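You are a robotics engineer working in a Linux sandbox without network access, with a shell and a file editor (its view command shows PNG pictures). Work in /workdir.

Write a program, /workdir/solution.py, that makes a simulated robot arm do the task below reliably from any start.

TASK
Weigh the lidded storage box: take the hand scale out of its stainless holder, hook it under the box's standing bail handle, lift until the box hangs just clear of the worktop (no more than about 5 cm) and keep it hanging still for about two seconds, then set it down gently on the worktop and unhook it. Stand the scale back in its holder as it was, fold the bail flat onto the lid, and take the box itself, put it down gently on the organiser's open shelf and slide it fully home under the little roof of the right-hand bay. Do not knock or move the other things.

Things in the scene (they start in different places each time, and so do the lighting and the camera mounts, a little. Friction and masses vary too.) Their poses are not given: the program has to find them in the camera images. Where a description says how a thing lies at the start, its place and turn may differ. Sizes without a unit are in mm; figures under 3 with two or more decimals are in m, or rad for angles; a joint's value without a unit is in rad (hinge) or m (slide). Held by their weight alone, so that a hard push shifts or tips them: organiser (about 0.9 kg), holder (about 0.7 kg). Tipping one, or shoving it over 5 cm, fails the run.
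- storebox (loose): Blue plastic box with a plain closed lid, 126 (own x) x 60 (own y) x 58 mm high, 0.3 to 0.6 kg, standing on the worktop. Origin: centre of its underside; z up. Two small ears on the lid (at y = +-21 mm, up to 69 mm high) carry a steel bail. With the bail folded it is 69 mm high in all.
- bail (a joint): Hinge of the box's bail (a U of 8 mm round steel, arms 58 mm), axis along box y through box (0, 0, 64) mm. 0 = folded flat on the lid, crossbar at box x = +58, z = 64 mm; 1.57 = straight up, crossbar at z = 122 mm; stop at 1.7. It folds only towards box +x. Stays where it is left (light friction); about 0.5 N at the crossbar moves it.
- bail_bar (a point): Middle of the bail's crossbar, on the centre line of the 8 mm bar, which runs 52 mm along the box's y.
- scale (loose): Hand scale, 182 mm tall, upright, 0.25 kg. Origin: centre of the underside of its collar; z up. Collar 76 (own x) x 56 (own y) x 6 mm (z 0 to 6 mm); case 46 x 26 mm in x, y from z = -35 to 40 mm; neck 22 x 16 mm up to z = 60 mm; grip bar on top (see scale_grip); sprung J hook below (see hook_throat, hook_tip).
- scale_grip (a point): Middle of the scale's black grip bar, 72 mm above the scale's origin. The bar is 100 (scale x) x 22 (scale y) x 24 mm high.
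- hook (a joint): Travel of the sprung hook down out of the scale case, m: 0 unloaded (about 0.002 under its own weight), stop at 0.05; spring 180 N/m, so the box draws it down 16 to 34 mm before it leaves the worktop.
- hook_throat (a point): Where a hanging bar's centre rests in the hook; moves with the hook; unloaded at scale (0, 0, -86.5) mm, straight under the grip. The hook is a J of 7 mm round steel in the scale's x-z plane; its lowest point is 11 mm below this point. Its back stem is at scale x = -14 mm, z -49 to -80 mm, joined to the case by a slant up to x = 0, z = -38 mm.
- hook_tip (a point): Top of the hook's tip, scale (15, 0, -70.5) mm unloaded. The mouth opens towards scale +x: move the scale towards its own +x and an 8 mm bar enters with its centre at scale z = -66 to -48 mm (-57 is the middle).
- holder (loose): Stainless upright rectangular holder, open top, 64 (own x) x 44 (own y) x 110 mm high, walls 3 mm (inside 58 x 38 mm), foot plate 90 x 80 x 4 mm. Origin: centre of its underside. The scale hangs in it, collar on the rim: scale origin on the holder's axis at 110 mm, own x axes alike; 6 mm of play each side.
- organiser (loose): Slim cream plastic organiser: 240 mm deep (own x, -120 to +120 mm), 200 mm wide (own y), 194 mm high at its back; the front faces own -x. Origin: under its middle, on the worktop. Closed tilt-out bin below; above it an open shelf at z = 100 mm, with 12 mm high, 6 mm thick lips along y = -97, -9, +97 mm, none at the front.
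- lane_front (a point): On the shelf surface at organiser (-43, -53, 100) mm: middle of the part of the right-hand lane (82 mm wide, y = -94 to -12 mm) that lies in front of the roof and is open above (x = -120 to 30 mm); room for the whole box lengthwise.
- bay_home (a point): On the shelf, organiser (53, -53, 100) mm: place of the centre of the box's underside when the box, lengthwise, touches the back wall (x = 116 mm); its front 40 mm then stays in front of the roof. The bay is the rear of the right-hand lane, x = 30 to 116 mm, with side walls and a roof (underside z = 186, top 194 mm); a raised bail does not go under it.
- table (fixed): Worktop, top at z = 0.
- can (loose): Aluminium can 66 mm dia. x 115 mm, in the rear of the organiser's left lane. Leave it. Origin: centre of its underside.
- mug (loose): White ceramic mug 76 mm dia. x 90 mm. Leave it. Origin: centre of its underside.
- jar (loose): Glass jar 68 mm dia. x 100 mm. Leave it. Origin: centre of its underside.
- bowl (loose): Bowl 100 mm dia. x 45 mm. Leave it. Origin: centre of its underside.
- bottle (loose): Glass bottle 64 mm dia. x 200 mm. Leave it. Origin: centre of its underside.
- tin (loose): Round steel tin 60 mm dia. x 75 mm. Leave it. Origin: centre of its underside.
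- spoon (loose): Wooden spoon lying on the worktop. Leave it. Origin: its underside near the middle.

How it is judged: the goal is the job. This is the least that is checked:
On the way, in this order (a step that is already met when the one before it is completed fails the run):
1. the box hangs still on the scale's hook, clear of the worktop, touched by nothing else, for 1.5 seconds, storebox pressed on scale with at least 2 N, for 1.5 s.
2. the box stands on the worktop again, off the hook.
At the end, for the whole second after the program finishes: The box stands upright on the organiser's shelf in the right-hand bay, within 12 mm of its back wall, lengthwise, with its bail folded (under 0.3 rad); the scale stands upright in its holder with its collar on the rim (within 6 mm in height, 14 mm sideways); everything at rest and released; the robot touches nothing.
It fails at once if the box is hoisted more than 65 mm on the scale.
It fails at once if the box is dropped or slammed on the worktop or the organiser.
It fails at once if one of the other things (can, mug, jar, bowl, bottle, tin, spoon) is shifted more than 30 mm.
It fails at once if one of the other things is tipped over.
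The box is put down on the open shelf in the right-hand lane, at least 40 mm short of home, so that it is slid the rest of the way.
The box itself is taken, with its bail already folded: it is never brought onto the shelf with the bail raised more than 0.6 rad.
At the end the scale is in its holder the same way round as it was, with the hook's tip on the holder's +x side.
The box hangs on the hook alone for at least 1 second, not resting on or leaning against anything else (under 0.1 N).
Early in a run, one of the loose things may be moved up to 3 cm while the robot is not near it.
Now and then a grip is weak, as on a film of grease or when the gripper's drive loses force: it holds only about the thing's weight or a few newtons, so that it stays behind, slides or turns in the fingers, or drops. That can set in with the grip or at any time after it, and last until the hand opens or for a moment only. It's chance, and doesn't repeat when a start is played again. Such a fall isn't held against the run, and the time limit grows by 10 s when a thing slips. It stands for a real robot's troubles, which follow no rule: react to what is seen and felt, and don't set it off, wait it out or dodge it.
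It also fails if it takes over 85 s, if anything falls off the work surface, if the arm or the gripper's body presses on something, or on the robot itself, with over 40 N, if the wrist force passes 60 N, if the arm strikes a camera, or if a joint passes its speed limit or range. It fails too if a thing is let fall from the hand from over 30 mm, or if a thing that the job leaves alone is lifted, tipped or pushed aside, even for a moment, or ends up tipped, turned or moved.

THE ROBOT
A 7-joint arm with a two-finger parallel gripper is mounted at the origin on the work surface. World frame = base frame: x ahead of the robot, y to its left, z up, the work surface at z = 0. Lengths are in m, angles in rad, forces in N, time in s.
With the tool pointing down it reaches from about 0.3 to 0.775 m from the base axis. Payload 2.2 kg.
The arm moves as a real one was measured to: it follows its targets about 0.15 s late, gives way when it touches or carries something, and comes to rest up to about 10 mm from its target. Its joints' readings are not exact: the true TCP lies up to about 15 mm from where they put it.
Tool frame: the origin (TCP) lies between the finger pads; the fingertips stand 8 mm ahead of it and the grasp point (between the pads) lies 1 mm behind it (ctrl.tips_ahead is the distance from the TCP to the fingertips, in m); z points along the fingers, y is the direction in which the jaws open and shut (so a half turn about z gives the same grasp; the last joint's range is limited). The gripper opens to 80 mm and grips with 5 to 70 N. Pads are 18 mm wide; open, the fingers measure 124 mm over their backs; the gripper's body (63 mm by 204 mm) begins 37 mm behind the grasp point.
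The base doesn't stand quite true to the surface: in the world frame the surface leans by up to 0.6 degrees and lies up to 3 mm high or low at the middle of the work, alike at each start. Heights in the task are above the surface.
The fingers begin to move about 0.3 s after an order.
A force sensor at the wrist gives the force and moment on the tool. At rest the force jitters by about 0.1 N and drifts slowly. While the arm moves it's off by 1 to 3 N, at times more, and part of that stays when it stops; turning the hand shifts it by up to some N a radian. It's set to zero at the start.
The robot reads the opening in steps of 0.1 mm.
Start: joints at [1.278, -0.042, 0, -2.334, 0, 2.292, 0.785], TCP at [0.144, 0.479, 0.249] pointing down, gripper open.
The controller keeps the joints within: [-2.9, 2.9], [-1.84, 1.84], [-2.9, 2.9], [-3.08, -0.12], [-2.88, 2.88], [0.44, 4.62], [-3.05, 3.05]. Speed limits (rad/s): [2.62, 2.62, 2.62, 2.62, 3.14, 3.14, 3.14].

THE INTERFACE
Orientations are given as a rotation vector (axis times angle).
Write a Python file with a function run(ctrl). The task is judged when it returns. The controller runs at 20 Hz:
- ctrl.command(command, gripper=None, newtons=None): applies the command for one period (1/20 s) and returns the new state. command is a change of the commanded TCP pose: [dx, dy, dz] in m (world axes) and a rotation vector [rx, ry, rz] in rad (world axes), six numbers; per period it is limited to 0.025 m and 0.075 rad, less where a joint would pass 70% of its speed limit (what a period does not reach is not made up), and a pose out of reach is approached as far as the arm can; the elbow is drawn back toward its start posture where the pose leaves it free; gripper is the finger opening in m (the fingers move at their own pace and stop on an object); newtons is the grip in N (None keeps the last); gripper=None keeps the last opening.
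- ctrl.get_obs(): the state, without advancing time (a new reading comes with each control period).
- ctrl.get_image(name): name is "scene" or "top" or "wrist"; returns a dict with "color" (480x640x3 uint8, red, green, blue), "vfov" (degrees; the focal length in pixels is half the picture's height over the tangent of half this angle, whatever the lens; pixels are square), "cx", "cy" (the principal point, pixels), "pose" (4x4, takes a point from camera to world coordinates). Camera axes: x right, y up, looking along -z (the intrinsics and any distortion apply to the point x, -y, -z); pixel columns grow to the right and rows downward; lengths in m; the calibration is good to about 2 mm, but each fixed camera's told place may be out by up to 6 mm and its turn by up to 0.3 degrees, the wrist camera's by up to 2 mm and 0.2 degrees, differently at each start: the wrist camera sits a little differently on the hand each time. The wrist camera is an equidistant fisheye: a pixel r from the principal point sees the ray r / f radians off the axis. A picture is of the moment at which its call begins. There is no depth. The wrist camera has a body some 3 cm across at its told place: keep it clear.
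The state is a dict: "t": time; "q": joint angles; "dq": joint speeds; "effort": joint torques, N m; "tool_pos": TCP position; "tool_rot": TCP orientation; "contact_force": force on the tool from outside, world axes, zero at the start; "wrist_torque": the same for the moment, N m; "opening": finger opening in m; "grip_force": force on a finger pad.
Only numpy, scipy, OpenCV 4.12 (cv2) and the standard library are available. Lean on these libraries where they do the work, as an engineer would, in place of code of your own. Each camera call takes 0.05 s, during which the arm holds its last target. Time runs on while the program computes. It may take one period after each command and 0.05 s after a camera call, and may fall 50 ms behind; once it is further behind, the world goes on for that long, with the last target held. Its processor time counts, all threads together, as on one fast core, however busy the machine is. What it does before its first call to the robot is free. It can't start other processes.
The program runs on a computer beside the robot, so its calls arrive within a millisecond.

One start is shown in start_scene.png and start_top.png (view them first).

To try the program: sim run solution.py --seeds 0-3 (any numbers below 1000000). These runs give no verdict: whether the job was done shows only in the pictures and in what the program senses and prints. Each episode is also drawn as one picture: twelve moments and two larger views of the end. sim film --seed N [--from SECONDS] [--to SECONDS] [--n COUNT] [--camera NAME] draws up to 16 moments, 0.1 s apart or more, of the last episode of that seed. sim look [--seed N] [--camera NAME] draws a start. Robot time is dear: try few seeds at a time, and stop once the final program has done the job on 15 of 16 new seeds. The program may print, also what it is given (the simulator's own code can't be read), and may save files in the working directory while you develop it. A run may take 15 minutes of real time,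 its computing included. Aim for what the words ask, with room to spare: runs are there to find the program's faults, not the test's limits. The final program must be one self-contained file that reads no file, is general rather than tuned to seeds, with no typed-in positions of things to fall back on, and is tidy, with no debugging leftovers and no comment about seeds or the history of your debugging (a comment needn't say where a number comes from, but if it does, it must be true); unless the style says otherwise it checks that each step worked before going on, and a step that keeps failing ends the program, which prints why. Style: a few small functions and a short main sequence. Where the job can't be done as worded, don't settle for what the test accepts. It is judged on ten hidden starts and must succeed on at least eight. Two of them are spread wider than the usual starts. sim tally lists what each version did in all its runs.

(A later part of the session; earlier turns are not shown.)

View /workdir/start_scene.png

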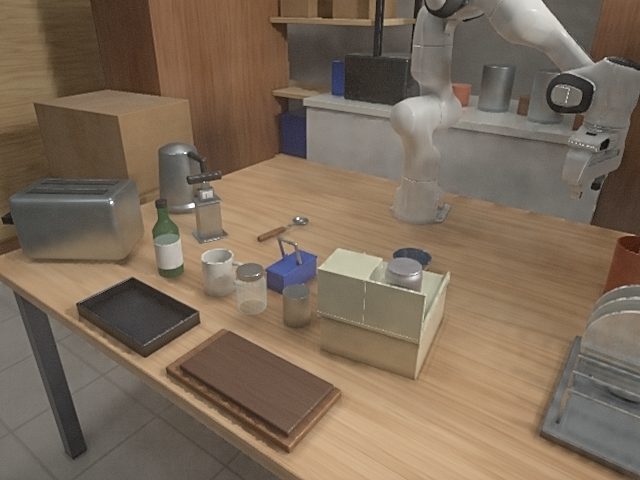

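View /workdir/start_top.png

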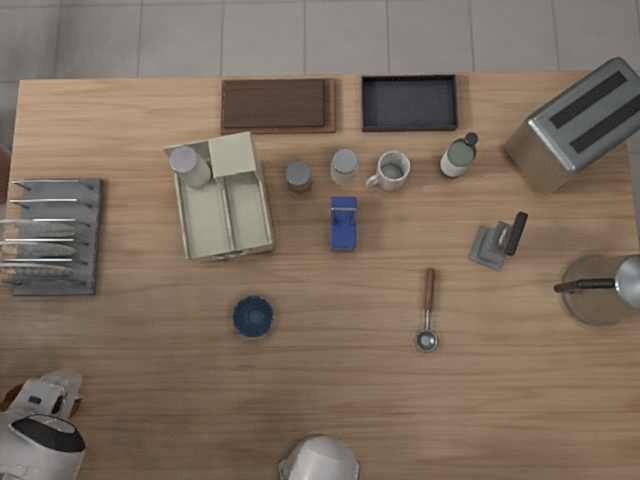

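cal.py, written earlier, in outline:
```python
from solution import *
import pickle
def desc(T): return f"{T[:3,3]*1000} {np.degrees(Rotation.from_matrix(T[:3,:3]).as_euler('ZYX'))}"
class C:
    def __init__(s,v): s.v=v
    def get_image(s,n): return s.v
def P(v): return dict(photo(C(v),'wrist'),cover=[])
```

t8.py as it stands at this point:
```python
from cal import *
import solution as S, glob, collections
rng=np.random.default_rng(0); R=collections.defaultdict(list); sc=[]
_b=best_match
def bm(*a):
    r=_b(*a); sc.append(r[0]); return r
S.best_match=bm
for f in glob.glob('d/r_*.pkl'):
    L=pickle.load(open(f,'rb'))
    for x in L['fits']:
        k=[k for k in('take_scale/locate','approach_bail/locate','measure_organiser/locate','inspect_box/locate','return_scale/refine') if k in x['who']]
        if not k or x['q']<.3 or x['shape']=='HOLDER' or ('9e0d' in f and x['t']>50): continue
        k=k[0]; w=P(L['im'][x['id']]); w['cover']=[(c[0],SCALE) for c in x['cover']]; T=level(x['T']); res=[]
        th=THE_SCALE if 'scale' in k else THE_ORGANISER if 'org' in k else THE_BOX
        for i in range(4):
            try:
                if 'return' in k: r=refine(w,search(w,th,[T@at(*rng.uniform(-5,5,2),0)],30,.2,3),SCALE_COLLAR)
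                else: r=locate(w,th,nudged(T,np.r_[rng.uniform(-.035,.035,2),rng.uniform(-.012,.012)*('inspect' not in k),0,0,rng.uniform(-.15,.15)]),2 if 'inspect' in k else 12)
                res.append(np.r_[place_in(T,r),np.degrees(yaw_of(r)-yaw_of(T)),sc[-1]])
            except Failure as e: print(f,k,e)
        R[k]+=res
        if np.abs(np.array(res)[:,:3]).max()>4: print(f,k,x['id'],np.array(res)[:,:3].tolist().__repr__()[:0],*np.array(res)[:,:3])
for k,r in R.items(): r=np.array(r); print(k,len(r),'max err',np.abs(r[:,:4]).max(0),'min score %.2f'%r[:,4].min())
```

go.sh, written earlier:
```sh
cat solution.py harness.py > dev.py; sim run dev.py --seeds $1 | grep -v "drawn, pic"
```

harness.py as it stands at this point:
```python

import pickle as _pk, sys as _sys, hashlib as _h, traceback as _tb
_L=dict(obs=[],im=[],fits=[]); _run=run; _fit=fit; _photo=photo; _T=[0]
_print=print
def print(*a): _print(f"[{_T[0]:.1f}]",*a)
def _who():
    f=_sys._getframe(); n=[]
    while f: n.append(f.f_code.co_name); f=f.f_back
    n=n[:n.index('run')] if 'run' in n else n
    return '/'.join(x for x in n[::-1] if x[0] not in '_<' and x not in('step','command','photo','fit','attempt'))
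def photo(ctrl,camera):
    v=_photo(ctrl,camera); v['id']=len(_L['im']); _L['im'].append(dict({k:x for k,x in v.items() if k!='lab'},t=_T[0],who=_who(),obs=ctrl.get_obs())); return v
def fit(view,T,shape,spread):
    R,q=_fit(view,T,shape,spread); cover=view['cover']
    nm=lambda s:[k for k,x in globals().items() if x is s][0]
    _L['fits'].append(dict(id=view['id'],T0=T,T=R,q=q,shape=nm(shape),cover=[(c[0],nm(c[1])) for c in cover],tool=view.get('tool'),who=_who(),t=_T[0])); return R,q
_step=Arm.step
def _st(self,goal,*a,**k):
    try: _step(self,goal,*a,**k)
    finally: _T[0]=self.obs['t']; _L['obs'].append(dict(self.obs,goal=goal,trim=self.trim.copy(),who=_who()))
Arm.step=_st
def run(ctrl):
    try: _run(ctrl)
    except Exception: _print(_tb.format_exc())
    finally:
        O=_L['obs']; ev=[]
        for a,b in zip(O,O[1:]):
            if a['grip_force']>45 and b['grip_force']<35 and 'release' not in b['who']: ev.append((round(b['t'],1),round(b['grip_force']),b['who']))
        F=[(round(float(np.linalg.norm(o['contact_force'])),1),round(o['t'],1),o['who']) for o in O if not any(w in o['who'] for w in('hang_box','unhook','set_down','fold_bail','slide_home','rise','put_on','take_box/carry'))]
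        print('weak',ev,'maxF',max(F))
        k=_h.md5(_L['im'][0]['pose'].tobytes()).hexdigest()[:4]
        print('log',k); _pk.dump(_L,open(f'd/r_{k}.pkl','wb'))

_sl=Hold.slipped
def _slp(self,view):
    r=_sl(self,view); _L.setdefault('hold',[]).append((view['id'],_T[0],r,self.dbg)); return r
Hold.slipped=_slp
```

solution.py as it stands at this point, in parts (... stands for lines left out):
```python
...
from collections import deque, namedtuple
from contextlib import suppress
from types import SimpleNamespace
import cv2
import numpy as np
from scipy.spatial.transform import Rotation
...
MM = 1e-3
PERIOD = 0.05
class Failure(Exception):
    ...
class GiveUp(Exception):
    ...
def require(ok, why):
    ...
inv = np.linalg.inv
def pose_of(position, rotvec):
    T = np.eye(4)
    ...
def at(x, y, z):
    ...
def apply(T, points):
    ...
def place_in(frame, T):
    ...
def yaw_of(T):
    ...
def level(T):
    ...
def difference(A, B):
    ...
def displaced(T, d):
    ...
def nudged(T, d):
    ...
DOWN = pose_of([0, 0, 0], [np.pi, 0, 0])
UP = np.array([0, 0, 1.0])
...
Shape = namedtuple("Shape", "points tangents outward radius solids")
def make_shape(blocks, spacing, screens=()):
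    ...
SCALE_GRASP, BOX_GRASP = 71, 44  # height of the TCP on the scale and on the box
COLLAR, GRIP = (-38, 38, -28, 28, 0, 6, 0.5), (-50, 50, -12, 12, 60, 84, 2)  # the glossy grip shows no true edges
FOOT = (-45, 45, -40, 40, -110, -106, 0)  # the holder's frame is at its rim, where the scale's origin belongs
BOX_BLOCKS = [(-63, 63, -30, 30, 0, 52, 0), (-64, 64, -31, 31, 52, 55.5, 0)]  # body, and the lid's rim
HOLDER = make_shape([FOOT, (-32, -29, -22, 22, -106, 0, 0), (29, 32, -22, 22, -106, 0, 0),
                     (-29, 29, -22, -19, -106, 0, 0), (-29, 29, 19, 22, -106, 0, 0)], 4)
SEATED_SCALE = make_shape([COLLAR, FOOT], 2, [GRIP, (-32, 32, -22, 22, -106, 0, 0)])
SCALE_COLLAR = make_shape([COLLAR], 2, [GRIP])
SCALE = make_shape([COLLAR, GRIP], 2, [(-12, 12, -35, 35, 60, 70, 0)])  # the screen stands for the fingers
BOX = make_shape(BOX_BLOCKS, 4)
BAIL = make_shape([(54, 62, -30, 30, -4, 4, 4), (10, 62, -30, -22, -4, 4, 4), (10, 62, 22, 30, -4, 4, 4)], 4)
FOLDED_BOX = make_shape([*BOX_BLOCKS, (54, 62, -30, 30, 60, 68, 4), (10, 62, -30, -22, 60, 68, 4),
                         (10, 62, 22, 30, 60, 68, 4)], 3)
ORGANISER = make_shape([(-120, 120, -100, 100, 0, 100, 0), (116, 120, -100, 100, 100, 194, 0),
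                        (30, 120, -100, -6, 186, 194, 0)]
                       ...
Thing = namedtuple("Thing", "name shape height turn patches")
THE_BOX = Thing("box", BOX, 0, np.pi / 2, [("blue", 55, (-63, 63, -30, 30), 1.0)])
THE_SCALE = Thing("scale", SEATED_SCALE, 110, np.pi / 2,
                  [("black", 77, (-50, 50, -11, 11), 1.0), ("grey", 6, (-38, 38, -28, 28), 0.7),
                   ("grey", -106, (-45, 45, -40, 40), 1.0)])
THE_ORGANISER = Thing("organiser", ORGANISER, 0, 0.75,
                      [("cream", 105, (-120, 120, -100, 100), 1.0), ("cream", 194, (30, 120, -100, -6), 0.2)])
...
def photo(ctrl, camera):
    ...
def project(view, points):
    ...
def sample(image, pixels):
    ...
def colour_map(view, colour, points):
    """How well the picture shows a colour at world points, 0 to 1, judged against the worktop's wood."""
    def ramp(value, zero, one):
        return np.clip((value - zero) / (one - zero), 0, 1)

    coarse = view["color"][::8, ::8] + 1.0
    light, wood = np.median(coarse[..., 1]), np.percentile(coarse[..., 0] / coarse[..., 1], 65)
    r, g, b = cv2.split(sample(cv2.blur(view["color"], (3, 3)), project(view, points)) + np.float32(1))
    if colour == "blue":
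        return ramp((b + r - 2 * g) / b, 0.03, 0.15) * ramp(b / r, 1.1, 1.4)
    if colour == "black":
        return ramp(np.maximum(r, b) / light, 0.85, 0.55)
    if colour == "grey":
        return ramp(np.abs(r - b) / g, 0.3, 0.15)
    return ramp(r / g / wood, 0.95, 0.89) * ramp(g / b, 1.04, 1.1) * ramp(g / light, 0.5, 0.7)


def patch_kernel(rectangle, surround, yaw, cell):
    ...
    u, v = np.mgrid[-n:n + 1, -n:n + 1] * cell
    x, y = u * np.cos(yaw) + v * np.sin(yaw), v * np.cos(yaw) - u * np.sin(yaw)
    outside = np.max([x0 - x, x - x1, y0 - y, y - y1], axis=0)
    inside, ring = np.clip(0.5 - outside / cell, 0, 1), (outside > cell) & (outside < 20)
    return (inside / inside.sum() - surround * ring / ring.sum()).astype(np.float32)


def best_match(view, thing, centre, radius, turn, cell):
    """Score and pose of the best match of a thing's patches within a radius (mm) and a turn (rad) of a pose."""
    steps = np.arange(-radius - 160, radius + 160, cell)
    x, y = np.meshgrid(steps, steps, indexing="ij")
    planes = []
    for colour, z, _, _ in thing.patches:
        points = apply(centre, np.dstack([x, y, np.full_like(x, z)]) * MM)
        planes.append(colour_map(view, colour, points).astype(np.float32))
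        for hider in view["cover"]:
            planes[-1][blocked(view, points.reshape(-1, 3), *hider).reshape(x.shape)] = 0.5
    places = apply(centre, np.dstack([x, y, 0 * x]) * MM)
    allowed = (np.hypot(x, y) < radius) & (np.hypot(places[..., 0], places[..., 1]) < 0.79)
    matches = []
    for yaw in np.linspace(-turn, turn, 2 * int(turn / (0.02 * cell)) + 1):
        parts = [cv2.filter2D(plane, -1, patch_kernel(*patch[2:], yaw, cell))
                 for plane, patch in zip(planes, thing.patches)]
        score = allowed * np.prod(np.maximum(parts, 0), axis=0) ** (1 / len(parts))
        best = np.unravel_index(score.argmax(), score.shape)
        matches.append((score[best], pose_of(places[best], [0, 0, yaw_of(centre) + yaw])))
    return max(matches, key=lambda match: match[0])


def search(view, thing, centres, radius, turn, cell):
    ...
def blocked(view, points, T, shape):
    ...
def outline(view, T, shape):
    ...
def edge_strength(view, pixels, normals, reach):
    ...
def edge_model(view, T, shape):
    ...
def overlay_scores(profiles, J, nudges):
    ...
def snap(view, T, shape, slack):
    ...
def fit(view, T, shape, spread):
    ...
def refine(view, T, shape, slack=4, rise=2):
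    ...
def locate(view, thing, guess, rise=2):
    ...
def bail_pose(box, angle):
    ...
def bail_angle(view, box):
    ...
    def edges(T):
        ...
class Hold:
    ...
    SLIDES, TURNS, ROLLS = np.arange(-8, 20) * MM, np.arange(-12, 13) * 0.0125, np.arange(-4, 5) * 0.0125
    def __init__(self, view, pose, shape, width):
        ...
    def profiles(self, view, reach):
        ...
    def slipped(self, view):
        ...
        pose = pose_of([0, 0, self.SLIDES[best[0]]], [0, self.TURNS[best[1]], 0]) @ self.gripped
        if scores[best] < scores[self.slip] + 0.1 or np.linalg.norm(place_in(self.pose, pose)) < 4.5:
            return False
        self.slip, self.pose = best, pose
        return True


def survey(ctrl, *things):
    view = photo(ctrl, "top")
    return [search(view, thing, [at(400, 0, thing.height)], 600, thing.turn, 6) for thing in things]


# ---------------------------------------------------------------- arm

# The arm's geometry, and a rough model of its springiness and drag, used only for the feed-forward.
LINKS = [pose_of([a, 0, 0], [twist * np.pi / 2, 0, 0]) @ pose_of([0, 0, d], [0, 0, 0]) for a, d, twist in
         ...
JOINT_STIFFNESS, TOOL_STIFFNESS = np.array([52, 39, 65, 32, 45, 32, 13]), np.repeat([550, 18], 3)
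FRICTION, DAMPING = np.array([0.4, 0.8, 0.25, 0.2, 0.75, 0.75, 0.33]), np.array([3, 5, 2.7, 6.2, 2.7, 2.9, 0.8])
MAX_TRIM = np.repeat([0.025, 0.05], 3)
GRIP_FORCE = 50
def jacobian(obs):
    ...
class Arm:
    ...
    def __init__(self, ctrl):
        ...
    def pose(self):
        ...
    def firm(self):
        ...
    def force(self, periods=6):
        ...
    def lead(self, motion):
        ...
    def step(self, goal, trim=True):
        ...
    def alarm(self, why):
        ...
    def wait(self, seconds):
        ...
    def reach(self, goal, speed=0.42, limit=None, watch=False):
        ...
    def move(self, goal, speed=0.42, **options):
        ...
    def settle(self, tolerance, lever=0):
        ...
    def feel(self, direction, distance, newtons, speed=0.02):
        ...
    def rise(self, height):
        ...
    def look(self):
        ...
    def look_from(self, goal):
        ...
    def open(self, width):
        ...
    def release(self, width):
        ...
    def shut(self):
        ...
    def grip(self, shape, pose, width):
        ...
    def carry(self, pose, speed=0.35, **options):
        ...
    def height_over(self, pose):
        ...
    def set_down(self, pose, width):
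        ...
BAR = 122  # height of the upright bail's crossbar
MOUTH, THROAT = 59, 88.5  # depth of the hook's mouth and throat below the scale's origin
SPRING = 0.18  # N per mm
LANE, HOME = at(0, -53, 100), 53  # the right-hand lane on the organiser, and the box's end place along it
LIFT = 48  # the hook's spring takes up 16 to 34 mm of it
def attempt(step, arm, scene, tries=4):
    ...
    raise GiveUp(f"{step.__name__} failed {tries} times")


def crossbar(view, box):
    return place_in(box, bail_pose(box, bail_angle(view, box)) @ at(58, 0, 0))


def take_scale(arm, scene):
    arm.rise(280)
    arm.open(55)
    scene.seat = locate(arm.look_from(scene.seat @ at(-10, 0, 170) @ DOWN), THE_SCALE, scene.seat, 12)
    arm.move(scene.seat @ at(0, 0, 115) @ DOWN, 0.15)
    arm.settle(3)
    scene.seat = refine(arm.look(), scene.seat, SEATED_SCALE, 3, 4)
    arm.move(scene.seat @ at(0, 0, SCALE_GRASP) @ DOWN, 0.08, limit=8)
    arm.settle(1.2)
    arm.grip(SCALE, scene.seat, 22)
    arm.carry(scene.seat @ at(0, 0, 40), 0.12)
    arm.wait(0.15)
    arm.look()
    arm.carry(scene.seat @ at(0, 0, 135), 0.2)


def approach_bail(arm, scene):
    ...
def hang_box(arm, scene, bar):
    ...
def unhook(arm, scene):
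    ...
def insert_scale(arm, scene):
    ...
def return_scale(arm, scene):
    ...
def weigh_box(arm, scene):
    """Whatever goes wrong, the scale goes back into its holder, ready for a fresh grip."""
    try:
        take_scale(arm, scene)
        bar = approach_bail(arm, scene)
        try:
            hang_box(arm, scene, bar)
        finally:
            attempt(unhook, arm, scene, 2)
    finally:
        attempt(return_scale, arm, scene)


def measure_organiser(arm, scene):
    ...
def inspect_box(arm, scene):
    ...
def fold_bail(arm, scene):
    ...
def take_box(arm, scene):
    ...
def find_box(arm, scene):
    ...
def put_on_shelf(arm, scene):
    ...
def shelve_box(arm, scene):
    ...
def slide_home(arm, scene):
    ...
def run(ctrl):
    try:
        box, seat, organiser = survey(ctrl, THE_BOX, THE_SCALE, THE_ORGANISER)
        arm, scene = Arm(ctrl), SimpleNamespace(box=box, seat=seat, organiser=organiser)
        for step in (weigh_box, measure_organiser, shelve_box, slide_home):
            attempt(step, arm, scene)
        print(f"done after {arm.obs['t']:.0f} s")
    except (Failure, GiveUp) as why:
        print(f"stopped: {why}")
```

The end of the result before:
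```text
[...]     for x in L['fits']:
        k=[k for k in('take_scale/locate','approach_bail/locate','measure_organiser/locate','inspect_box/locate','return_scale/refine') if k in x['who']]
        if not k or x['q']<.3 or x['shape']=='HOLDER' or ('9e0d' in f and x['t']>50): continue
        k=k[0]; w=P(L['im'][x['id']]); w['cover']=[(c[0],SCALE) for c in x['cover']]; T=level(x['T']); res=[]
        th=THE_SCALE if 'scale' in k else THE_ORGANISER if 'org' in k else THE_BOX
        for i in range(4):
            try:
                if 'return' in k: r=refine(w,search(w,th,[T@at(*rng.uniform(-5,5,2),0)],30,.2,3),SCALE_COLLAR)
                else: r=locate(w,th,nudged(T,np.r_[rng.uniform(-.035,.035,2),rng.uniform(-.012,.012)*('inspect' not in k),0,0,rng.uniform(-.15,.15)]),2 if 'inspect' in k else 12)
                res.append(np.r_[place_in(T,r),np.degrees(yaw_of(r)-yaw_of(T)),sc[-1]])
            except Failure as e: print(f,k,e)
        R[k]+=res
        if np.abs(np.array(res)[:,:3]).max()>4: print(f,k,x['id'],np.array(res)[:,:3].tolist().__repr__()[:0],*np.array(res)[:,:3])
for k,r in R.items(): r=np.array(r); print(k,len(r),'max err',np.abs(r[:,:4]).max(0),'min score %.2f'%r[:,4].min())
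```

```bash
cd /workdir && cat p0.py; cat > p2.py <<'E'
import pickle,hashlib
def run(ctrl):
    v=ctrl.get_image("top"); s=ctrl.get_image("scene")
    k=hashlib.md5(v['pose'].tobytes()).hexdigest()[:4]
    pickle.dump(dict(top=v,scene=s),open(f'd/u_{k}.pkl','wb')); print(k)
E
sim run p2.py --seeds 100
```

```text
import numpy as np, pickle, time, os
def run(ctrl):
    D={n:ctrl.get_image(n) for n in ("top","scene","wrist")}
    D['obs']=ctrl.get_obs()
    np.set_printoptions(precision=4,suppress=True)
    k=len([f for f in os.listdir('d') if f.startswith('s')])
    pickle.dump(D,open(f'd/s{k}.pkl','wb'))
    if k==0:
        print(D['obs'], ctrl.tips_ahead, [a for a in dir(ctrl) if a[0]!='_'])
        for n in ("top","scene","wrist"): print(n,{a:b for a,b in D[n].items() if a!='color'})
seed 100: ran (1.4 s)
  peaks (forces smoothed over 0.04 s; joint_speed as a share of its limit): {'wrist_N': 0.03, 'joint_speed': 0.0}
  printed:
    773d
1 run
```

```bash
cd /workdir && cat > u1.py <<'E'
from cal import *
v=photo(C(pickle.load(open('d/u_773d.pkl','rb'))['top']),'top'); im=v['color'][:,:,::-1].copy()
def draw(im,v,T,rect,z,col):
    x0,x1,y0,y1=rect
    Pp=apply(T,np.array([[x0,y0,z],[x1,y0,z],[x1,y1,z],[x0,y1,z]])*MM)
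    cv2.polylines(im,[(project(v,Pp)*16).astype(np.int32)],True,col,1,cv2.LINE_AA,4)
th=THE_SCALE
for c,r in((at(400,0,110),600),(at(500,-380,110),100)):
    sc,T=best_match(v,th,c,r,th.turn,6); print(sc,desc(T))
    for _,z,r,_ in th.patches: draw(im,v,T,r,z,(0,0,255))
cv2.imwrite('m.png',cv2.resize(im,None,fx=2,fy=2,interpolation=cv2.INTER_CUBIC))
E
python3 u1.py
```

View /workdir/m.png

```text
0.54196674 [330. 140. 110.] [-6.9  0.   0. ]
0.43526042 [ 492. -394.  110.] [34.6  0.   0. ]
```

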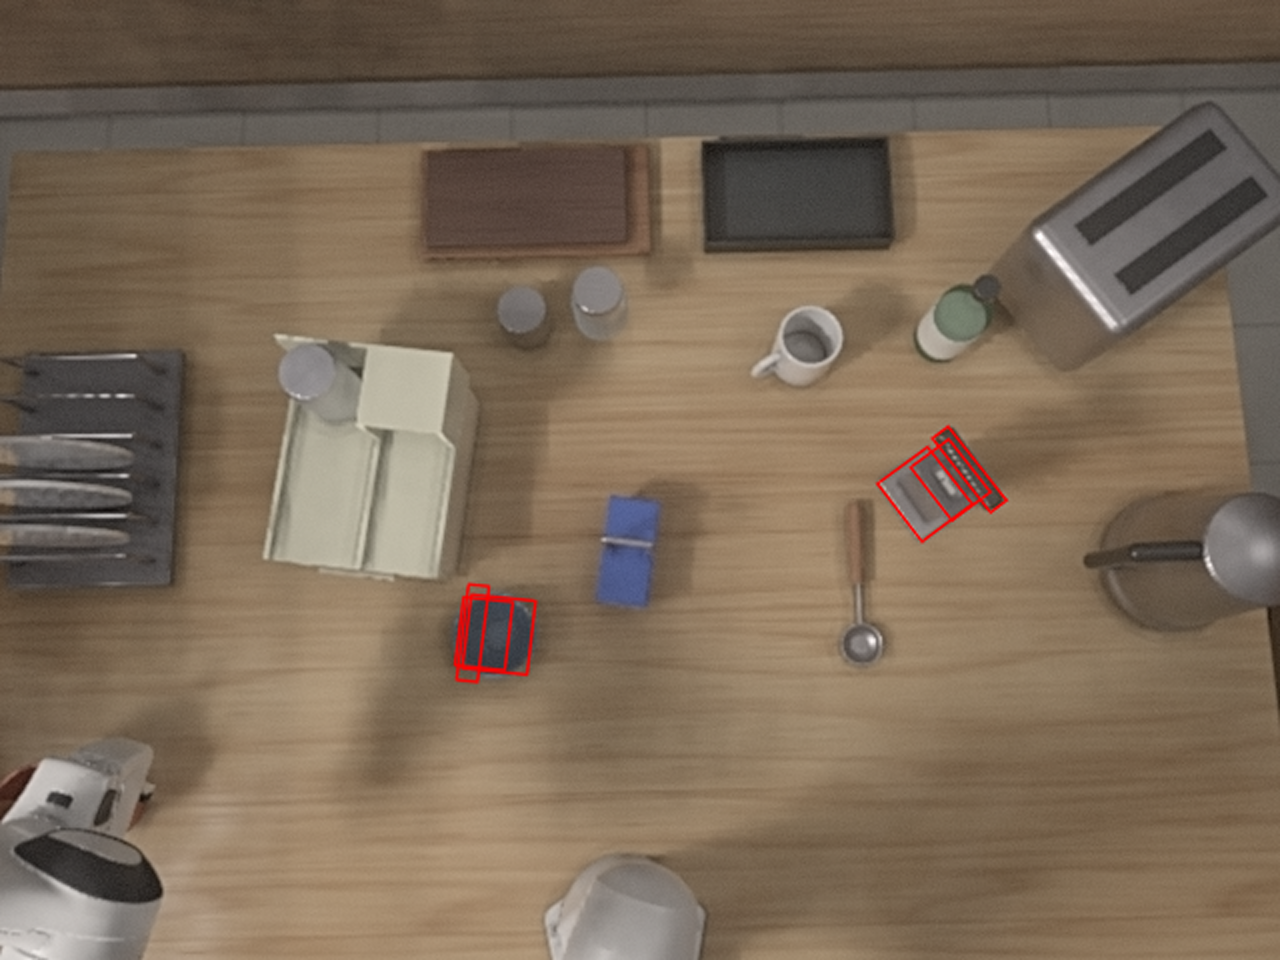

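```bash
cd /workdir && cat > u2.py <<'E'
from cal import *
import glob
out=[]
for f in [f'd/s{i}.pkl' for i in range(24)]+sorted(glob.glob('d/u_*.pkl')):
    v=photo(C(pickle.load(open(f,'rb'))['top']),'top'); th=THE_SCALE
    sc,T=best_match(v,th,at(480,-380,110),160,th.turn,6)
    al=[best_match(v,th,at(x,y,110),r,th.turn,6) for x,y,r in((330,140,120),(700,-100,160),(600,300,250),(300,-650,120))]
    def col(T,p):
        c=sample(cv2.blur(v['color'],(3,3)),project(v,apply(T,np.array([p])*MM)))[0]; return np.median(c,0).astype(int)
    g=lambda z,a,b:[(x,y,z) for x in np.linspace(-a,a,9) for y in np.linspace(-b,b,5)]
    print(f[2:-4],'%.2f'%sc,(T[:2,3]*1e3).astype(int),int(np.degrees(yaw_of(T))),' '.join('%.2f'%a[0] for a in al),'light',np.median(v['color'][::8,::8].reshape(-1,3),0),'grip',col(T,g(77,45,8)),'foot',col(T,g(-106,40,35)),'bowl',col(al[0][1],g(-106,30,30)))
    p=project(v,T[:3,3][None])[0].astype(int); q=project(v,al[0][1][:3,3][None])[0].astype(int)
    out.append(cv2.resize(np.hstack([v['color'][p[1]-40:p[1]+40,p[0]-45:p[0]+35,::-1],v['color'][q[1]-40:q[1]+40,q[0]-25:q[0]+35,::-1]]),None,fx=2,fy=2))
cv2.imwrite('m.png',np.vstack([np.hstack(out[i:i+5]) for i in range(0,25,5)]))
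E
python3 u2.py
```

View /workdir/m.png

```text
s0 0.72 [ 436 -304] 27 0.14 0.23 0.18 0.20 light [144. 121.  99.] grip [75 71 68] foot [96 94 92] bowl [112  99  89]
s1 0.79 [ 459 -370] 27 0.17 0.35 0.27 0.18 light [124. 110.  91.] grip [54 51 48] foot [91 85 82] bowl [78 79 69]
s2 0.73 [ 562 -304] -13 0.16 0.45 0.43 0.17 light [131. 111.  90.] grip [55 52 49] foot [80 80 78] bowl [111  96  95]
s3 0.74 [ 502 -448] 13 0.16 0.38 0.19 0.16 light [121. 106.  89.] grip [48 43 40] foot [86 82 80] bowl [75 71 62]
s4 0.76 [ 430 -340] 20 0.15 0.27 0.12 0.17 light [126. 109.  90.] grip [60 56 52] foot [88 80 83] bowl [84 81 90]
s5 0.70 [ 538 -448] 27 0.14 0.35 0.32 0.21 light [134. 118.  97.] grip [68 63 58] foot [103  97  90] bowl [69 82 82]
s6 0.73 [ 598 -334] -34 0.28 0.29 0.36 0.11 light [121. 101.  84.] grip [59 54 50] foot [103  93  91] bowl [54 60 70]
s7 0.51 [ 520 -226] 6 0.16 0.38 0.38 0.14 light [129. 115.  96.] grip [56 52 49] foot [79 75 73] bowl [65 73 75]
s8 0.74 [ 526 -442] -6 0.17 0.38 0.30 0.23 light [129. 110.  90.] grip [59 56 53] foot [105  98  97] bowl [63 75 82]
s9 0.75 [ 465 -226] -13 0.29 0.19 0.23 0.19 light [127. 111.  91.] grip [62 57 54] foot [98 94 93] bowl [58 61 64]
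s10 0.70 [ 478 -394] -20 0.15 0.26 0.24 0.12 light [136. 117.  97.] grip [56 52 49] foot [97 94 89] bowl [82 83 93]
s11 0.68 [ 465 -496] 6 0.21 0.40 0.25 0.16 light [136. 117.  97.] grip [51 43 39] foot [93 90 87] bowl [175 171 153]
s12 0.75 [ 465 -298] 6 0.16 0.44 0.29 0.23 light [138. 118.  98.] grip [54 50 47] foot [104 103 100] bowl [67 69 66]
s13 0.72 [ 465 -448] -27 0.13 0.36 0.17 0.16 light [126. 109.  89.] grip [59 54 50] foot [97 92 86] bowl [79 85 94]
s14 0.69 [ 484 -442] -20 0.28 0.38 0.32 0.17 light [136.  119.5  99. ] grip [62 59 55] foot [103  98  96] bowl [71 80 91]
s15 0.69 [ 544 -250] 6 0.15 0.36 0.28 0.17 light [129. 111.  92.] grip [58 55 52] foot [89 89 90] bowl [66 76 86]
s16 0.71 [ 555 -352] 6 0.17 0.36 0.27 0.15 light [139. 121.  97.] grip [57 55 52] foot [83 83 79] bowl [77 79 71]
s17 0.61 [ 586 -262] 13 0.16 0.38 0.33 0.22 light [124. 110.  92.] grip [54 51 48] foot [94 93 91] bowl [73 77 75]
s18 0.68 [ 459 -412] -6 0.12 0.25 0.25 0.17 light [115. 102.  88.] grip [64 58 54] foot [98 91 88] bowl [76 85 87]
s19 0.73 [ 544 -448] -20 0.16 0.37 0.16 0.14 light [126. 110.  94.] grip [52 50 47] foot [95 87 82] bowl [70 78 92]
s20 0.70 [ 382 -412] 13 0.13 0.36 0.18 0.17 light [126. 110.  92.] grip [72 63 59] foot [108 100  98] bowl [67 82 88]
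s21 0.74 [ 358 -328] 0 0.12 0.22 0.15 0.17 light [122. 103.  87.] grip [57 54 47] foot [89 87 85] bowl [72 78 90]
s22 0.69 [ 459 -370] -6 0.16 0.38 0.19 0.18 light [128. 111.  96.] grip [45 43 40] foot [90 88 86] bowl [67 72 79]
s23 0.73 [ 442 -442] 6 0.14 0.23 0.31 0.23 light [120.  107.5  87. ] grip [51 48 44] foot [97 92 91] bowl [ 79  88 106]
u_773d 0.44 [ 496 -394] 34 0.55 0.18 0.10 0.14 light [123. 105.  86.] grip [83 76 69] foot [118 110 102] bowl [61 65 71]
```

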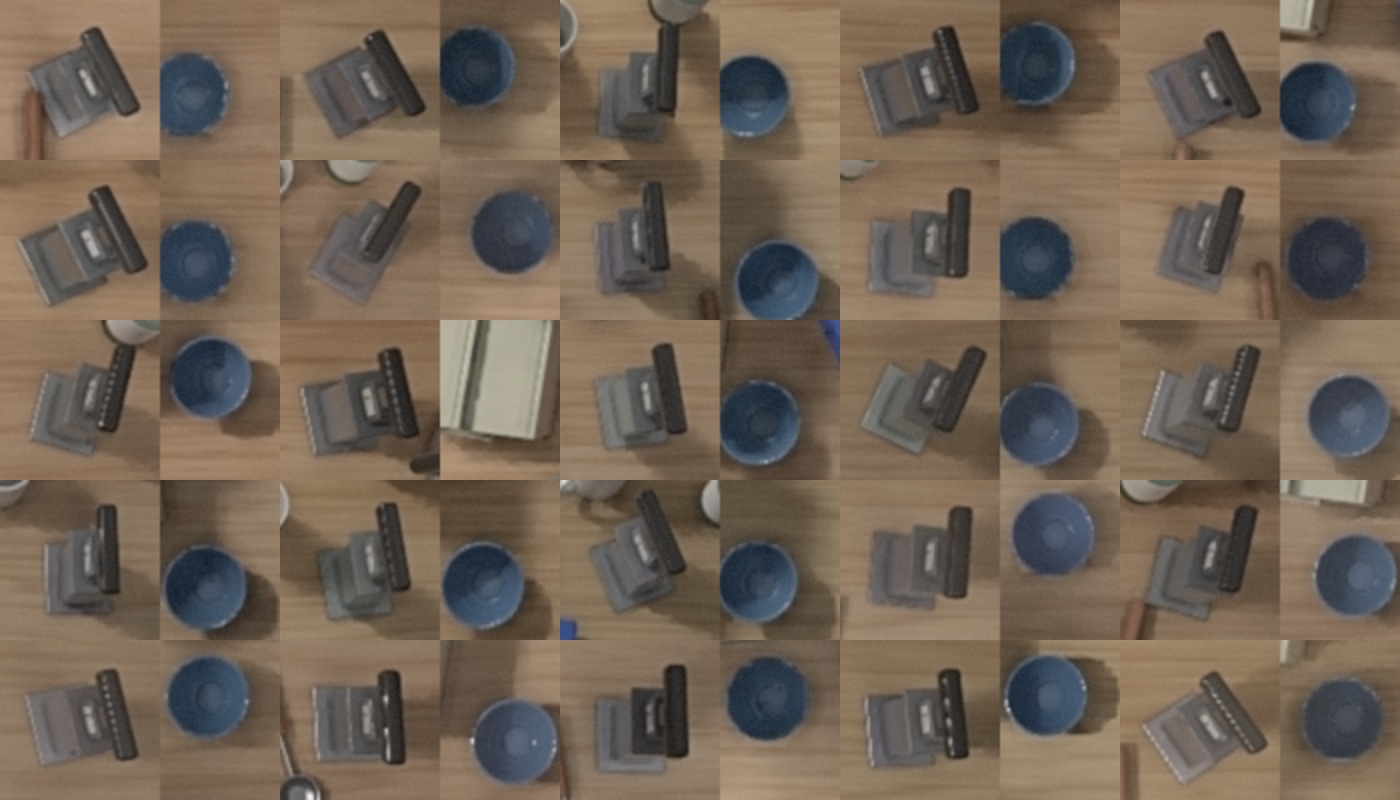

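```bash
cd /workdir && cat > u3.py <<'E'
from cal import *
import solution as S, glob, time
old=S.colour_map
def cm(view, colour, points):
    def ramp(value, zero, one): return np.clip((value - zero) / (one - zero), 0, 1)
    coarse = view["color"][::8, ::8] + 1.0
    light = np.median(coarse[..., 1])
    if colour=='black':
        im=cv2.blur(cv2.morphologyEx(view['color'],cv2.MORPH_OPEN,np.ones((4,4))),(3,3))
        r,g,b=cv2.split(sample(im, project(view, points)) + np.float32(1))
        return ramp(np.maximum(r, b) / light, 0.85, 0.55)
    r, g, b = cv2.split(sample(cv2.blur(view["color"], (3, 3)), project(view, points)) + np.float32(1))
    if colour=='grey': return ramp((r-b)/g,.3,.15)*ramp((r-b)/g,-.2,-.08)
    return old(view,colour,points)
S.colour_map=cm
FULL=make_shape([COLLAR,GRIP,FOOT],3,[(-32, 32, -22, 22, -106, 0, 0)])
def edge(v,T):
    try:
        T=snap(v,T,FULL,[.005,.005,0,0,0,.1]); return fit(v,T,FULL,np.array([.005,.005,.001,.005,.005,.1]))[1]
    except Failure: return 0
for f in [f'd/s{i}.pkl' for i in range(24)]+sorted(glob.glob('d/u_*.pkl')):
    v=photo(C(pickle.load(open(f,'rb'))['top']),'top'); th=THE_SCALE
    al=[best_match(v,th,at(x,y,110),r,th.turn,6) for x,y,r in((480,-380,180),(330,140,120),(700,-100,130),(600,300,250),(300,-650,120))]
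    print(f[2:-4],' | '.join('%.2f %.2f'%(a[0],edge(v,a[1])) for a in al),(al[2][1][:2,3]*1e3).astype(int))
E
python3 u3.py
```

```text
s0 0.74 0.57 | 0.13 0.19 | 0.23 0.33 | 0.20 0.31 | 0.21 0.21 [ 674 -168]
s1 0.79 0.66 | 0.16 0.15 | 0.35 0.28 | 0.27 0.10 | 0.18 0.16 [ 662 -192]
s2 0.71 0.51 | 0.14 0.20 | 0.43 0.25 | 0.45 0.34 | 0.16 0.27 [740  18]
s3 0.76 0.61 | 0.14 0.23 | 0.38 0.28 | 0.20 0.30 | 0.16 0.21 [ 680 -210]
s4 0.78 0.53 | 0.13 0.15 | 0.28 0.26 | 0.16 0.20 | 0.18 0.19 [740 -24]
s5 0.76 0.68 | 0.13 0.16 | 0.36 0.21 | 0.35 0.52 | 0.21 0.37 [758 -12]
s6 0.75 0.51 | 0.16 0.14 | 0.31 0.17 | 0.37 0.36 | 0.11 0.16 [746 -18]
s7 0.68 0.59 | 0.15 0.14 | 0.37 0.36 | 0.38 0.53 | 0.14 0.24 [ 668 -180]
s8 0.75 0.51 | 0.16 0.17 | 0.41 0.20 | 0.31 0.30 | 0.24 0.21 [752 -12]
s9 0.74 0.59 | 0.16 0.13 | 0.18 0.37 | 0.24 0.35 | 0.20 0.22 [ 722 -198]
s10 0.72 0.49 | 0.14 0.21 | 0.25 0.31 | 0.26 0.31 | 0.12 0.30 [ 692 -132]
s11 0.69 0.60 | 0.24 0.45 | 0.36 0.34 | 0.27 0.50 | 0.16 0.17 [ 638 -210]
s12 0.75 0.49 | 0.14 0.26 | 0.46 0.34 | 0.30 0.19 | 0.22 0.32 [746  -6]
s13 0.73 0.56 | 0.13 0.16 | 0.36 0.37 | 0.21 0.29 | 0.15 0.16 [ 668 -198]
s14 0.73 0.48 | 0.17 0.19 | 0.40 0.20 | 0.33 0.51 | 0.17 0.17 [ 746 -198]
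s15 0.70 0.56 | 0.14 0.18 | 0.36 0.38 | 0.29 0.26 | 0.18 0.25 [ 662 -144]
s16 0.70 0.50 | 0.15 0.20 | 0.31 0.34 | 0.31 0.25 | 0.15 0.21 [ 632 -210]
s17 0.68 0.50 | 0.15 0.18 | 0.41 0.39 | 0.35 0.40 | 0.22 0.26 [ 740 -210]
s18 0.72 0.58 | 0.12 0.14 | 0.27 0.21 | 0.27 0.40 | 0.17 0.18 [740 -30]
s19 0.73 0.51 | 0.11 0.15 | 0.35 0.38 | 0.10 0.26 | 0.14 0.24 [ 680 -192]
s20 0.78 0.48 | 0.13 0.18 | 0.36 0.44 | 0.17 0.19 | 0.18 0.18 [ 674 -168]
s21 0.78 0.56 | 0.10 0.29 | 0.22 0.30 | 0.16 0.24 | 0.18 0.20 [ 680 -228]
s22 0.70 0.49 | 0.16 0.17 | 0.38 0.34 | 0.20 0.25 | 0.18 0.24 [ 668 -192]
s23 0.78 0.61 | 0.15 0.20 | 0.27 0.38 | 0.35 0.39 | 0.24 0.19 [ 746 -174]
u_773d 0.57 0.57 | 0.31 0.26 | 0.18 0.18 | 0.11 0.21 | 0.15 0.20 [ 662 -222]
```

```bash
cd /workdir && python3 - <<'E'
s=open('solution.py').read()
def r(a,b):
    global s
    assert s.count(a)==1,a
    s=s.replace(a,b)
r('''    r, g, b = cv2.split(sample(cv2.blur(view["color"], (3, 3)), project(view, points)) + np.float32(1))
''','''    image = view["color"]
    if colour == "black":  # wipe out the glints
        image = cv2.morphologyEx(image, cv2.MORPH_OPEN, np.ones((4, 4)))
    r, g, b = cv2.split(sample(cv2.blur(image, (3, 3)), project(view, points)) + np.float32(1))
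''')
r('''ramp(np.abs(r - b) / g, 0.3, 0.15)''','''ramp((r - b) / g, 0.3, 0.15) * ramp((r - b) / g, -0.2, -0.08)''')
r('''def best_match(view, thing, centre, radius, turn, cell):''','''def best_match(view, thing, centre, radius, turn, cell, avoid=()):''')
r('''< 0.79)
''','''< 0.79)
    for wrong in avoid:
        allowed &= np.linalg.norm(places - wrong[:3, 3], axis=2) > 80 * MM
''')
r('''def survey(ctrl, *things):
    view = photo(ctrl, "top")
    return [search(view, thing, [at(400, 0, thing.height)], 600, thing.turn, 6) for thing in things]
''','''def survey(top, thing, avoid=()):
    """A thing's likeliest pose in the top camera's picture, away from any that have proved wrong."""
    score, T = best_match(top, thing, at(400, 0, thing.height), 600, thing.turn, 6, avoid)
    require(score > 0.3, f"the top camera does not see the {thing.name}")
    return T
''')
r('''def take_scale(arm, scene):
    arm.rise(280)
    arm.open(55)
    scene.seat = locate(arm.look_from(scene.seat @ at(-10, 0, 170) @ DOWN), THE_SCALE, scene.seat, 12)
''','''def find_scale(arm, scene):
    """Measure the scale from above; if something else stands there, the next try goes to the next likeliest place."""
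    arm.rise(280)
    arm.open(55)
    view = arm.look_from(scene.seat @ at(-10, 0, 170) @ DOWN)
    try:
        scene.seat = locate(view, THE_SCALE, scene.seat, 12)
    except Failure:
        scene.not_scale.append(scene.seat)
        scene.seat = survey(scene.top, THE_SCALE, scene.not_scale)
        raise


def take_scale(arm, scene):
''')
r('''fresh grip."""
    try:
''','''fresh grip."""
    attempt(find_scale, arm, scene)
    try:
''')
r('''        box, seat, organiser = survey(ctrl, THE_BOX, THE_SCALE, THE_ORGANISER)
        arm, scene = Arm(ctrl), SimpleNamespace(box=box, seat=seat, organiser=organiser)
''','''        top = photo(ctrl, "top")
        scene = SimpleNamespace(top=top, box=survey(top, THE_BOX), organiser=survey(top, THE_ORGANISER),
                                seat=survey(top, THE_SCALE), not_scale=[])
        arm = Arm(ctrl)
''')
open('solution.py','w').write(s)
h=open('harness.py').read().replace(",r,self.dbg))",",r))"); open('harness.py','w').write(h)
E
python3 t8.py; python3 t5.py | cut -c1-130; sh go.sh 103
```

```text
d/r_703d.pkl approach_bail/locate 5  [80.5 -0.3  0.8] [0.  0.  0.2] [0.  0.  0.3] [0.  0.  0.8]
d/r_0c3f.pkl take_scale/locate 12  [-0.4  0.5  7.4] [0.1 0.1 1.1] [-0.   0.5  6. ] [0.  0.  0.5]
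take_scale/locate 108 max err [1.6 0.5 7.4 1.3] min score 0.70
approach_bail/locate 92 max err [80.5  0.3  3.5  0.5] min score 0.76
return_scale/refine 108 max err [1.6 0.4 3.5 1.5] min score 0.69
measure_organiser/locate 80 max err [0. 0. 0. 0.] min score 0.69
inspect_box/locate 96 max err [2.9 0.5 2.8 0.4] min score 0.86
0  | 0.90 0.570 -0.082  -28 | 0.74 0.438 -0.304   28 alt 0.43 | 0.82 0.588 0.356   -7
1  | 0.85 0.450 -0.130  -14 | 0.77 0.456 -0.376   28 alt 0.36 | 0.81 0.474 0.302    0
2  | 0.88 0.426 -0.046    0 | 0.72 0.558 -0.304  -14 alt 0.51 | 0.83 0.432 0.410   14
3  | 0.93 0.576 0.050  -14 | 0.75 0.504 -0.448   14 alt 0.36 | 0.80 0.468 0.326   -7
4  | 0.89 0.432 0.050   14 | 0.76 0.426 -0.340   21 alt 0.44 | 0.82 0.552 0.278   -7
5  | 0.89 0.510 -0.106  -28 | 0.74 0.534 -0.448   28 alt 0.46 | 0.79 0.582 0.386   -7
6  | 0.84 0.540 -0.172   21 | 0.74 0.600 -0.334  -35 alt 0.40 | 0.85 0.630 0.206    0
7  | 0.92 0.528 -0.016    0 | 0.66 0.522 -0.214    0 alt 0.43 | 0.78 0.510 0.416    0
8  | 0.84 0.462 -0.172  -28 | 0.74 0.522 -0.442   -7 alt 0.44 | 0.80 0.516 0.398    7
9  | 0.86 0.468 0.104  -14 | 0.74 0.468 -0.226  -14 alt 0.45 | 0.79 0.486 0.350   -7
10  | 0.84 0.516 -0.112  -21 | 0.71 0.486 -0.400  -21 alt 0.51 | 0.83 0.528 0.380    7
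11  | 0.89 0.432 0.044   14 | 0.70 0.462 -0.496    7 alt 0.34 | 0.81 0.474 0.278   -7
12  | 0.86 0.480 0.110   28 | 0.75 0.468 -0.298    7 alt 0.49 | 0.80 0.534 0.356   -7
13  | 0.87 0.516 -0.136    0 | 0.72 0.468 -0.448  -35 alt 0.41 | 0.74 0.546 0.350   14
14  | 0.86 0.510 -0.022   21 | 0.73 0.486 -0.442  -21 alt 0.43 | 0.79 0.528 0.416   -7
15  | 0.92 0.558 0.032  -21 | 0.69 0.540 -0.250    0 alt 0.36 | 0.78 0.486 0.410   14
16  | 0.88 0.450 0.050   28 | 0.71 0.552 -0.358    7 alt 0.44 | 0.81 0.480 0.302    0
17  | 0.94 0.462 -0.148    0 | 0.69 0.600 -0.256   21 alt 0.45 | 0.81 0.528 0.392   -7
18  | 0.86 0.510 -0.076    0 | 0.71 0.462 -0.412   -7 alt 0.49 | 0.82 0.516 0.386    0
19  | 0.86 0.534 -0.004    0 | 0.73 0.540 -0.448  -21 alt 0.36 | 0.81 0.552 0.290   -7
20  | 0.91 0.414 -0.130  -28 | 0.77 0.384 -0.412   14 alt 0.36 | 0.79 0.552 0.212    7
21  | 0.83 0.564 -0.142  -21 | 0.79 0.360 -0.328    0 alt 0.33 | 0.80 0.474 0.338   -7
22  | 0.91 0.444 0.038    7 | 0.68 0.462 -0.376   -7 alt 0.40 | 0.81 0.540 0.284    7
23  | 0.92 0.516 -0.094    0 | 0.79 0.444 -0.442    7 alt 0.45 | 0.80 0.474 0.380   -7
d/r_9e0d.pkl 1.33(0) 1.33(0) 1.60(-29) 1.58(0) 0.03(0) -1.00(0) -1.00(0) -1.00(0) -1.00(0) -1.00(0) -1.00(-0)
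d/r_4c7f.pkl 1.40(0) 1.43(-0) 1.43(0) 1.40(0) 1.40(-0) 1.60(0) 1.58(0) 0.05(0)
d/r_1bad.pkl 1.53(0) 1.55(-0) 1.53(-34) 1.50(0) 0.03(0) 0.08(0) 0.08(0)
d/r_eb99.pkl 1.40(-0) 1.43(-0) 1.62(0) 1.62(0) 0.05(-0)
d/r_6024.pkl 1.62(0) 1.62(0) 1.48(-26) 1.48(-0) 0.00(-0)
d/r_703d.pkl -1.00(81) 1.53(0) 1.53(0) 1.53(0) 0.05(-0)
d/r_e356.pkl 1.53(0) 1.48(0) 1.60(0) 1.60(-0) 0.03(0)
d/r_d976.pkl 1.25(0) 1.28(-0) 1.58(0) 1.58(-0) 0.03(0)
d/r_71ca.pkl 1.33(0) 1.33(0) 1.62(0) 1.62(-0) 0.00(-0)
d/r_9272.pkl 1.28(0) 1.25(0) 1.55(0) 1.55(0) 0.00(-0)
d/r_a9b6.pkl 1.28(-0) 1.28(0) 1.60(-0) 1.60(0) 0.03(0)
d/r_a932.pkl 1.43(0) 1.43(-0) 1.55(-0) 1.58(0) 0.00(0) 0.00(0) 0.08(-0)
d/r_afc6.pkl 1.28(0) 1.33(-0) 1.58(0) 1.58(0) 0.05(0) 0.03(-0) 0.05(-0)
d/r_0c3f.pkl 1.23(0) 1.25(-0) 1.45(0) 1.48(0) 1.43(0) 1.55(-0) 1.58(-0) 0.00(-0)
d/r_cfcb.pkl 1.48(-0) 1.50(-0) 1.58(-0) 1.58(-0) 0.00(0)
d/r_fef5.pkl 1.40(0) 1.38(0) 1.58(0) 1.55(-0) 0.00(-0)
d/r_254a.pkl 1.62(0) 1.60(-0) 1.48(0) 1.50(0) 0.05(-0)
d/r_6745.pkl 1.48(0) 1.45(0) 1.55(1) 1.55(1) 1.53(0) 1.60(1) 1.58(-0) 0.03(0)
d/r_37b7.pkl 1.35(0) 1.38(0) 1.58(1) 1.58(-0) 0.00(0)
d/r_7dad.pkl 1.40(0) 1.40(0) 1.60(0) 1.60(0) 0.03(0) 0.05(-0) 0.12(0)
seed 103: ran (66.26 s, 1.31 s of it while the program computed)
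  peaks (forces smoothed over 0.04 s; joint_speed as a share of its limit): {'wrist_N': 8.91, 'joint_speed': 0.51}
  printed:
    [20.4] the box weighs 0.60 kg, hanging 20 mm above the worktop
    [52.6] slide_home: something is in the way
    [55.2] slide_home: something is in the way
    [58.9] slide_home: something is in the way
    [64.8] the box is home, 1 mm from the back wall
    [64.8] done after 65 s
    [64.8] weak [] maxF (6.2, 44.2, 'shelve_box/take_box/grip/shut/wait')
    [64.8] log 2b25
1 run
```

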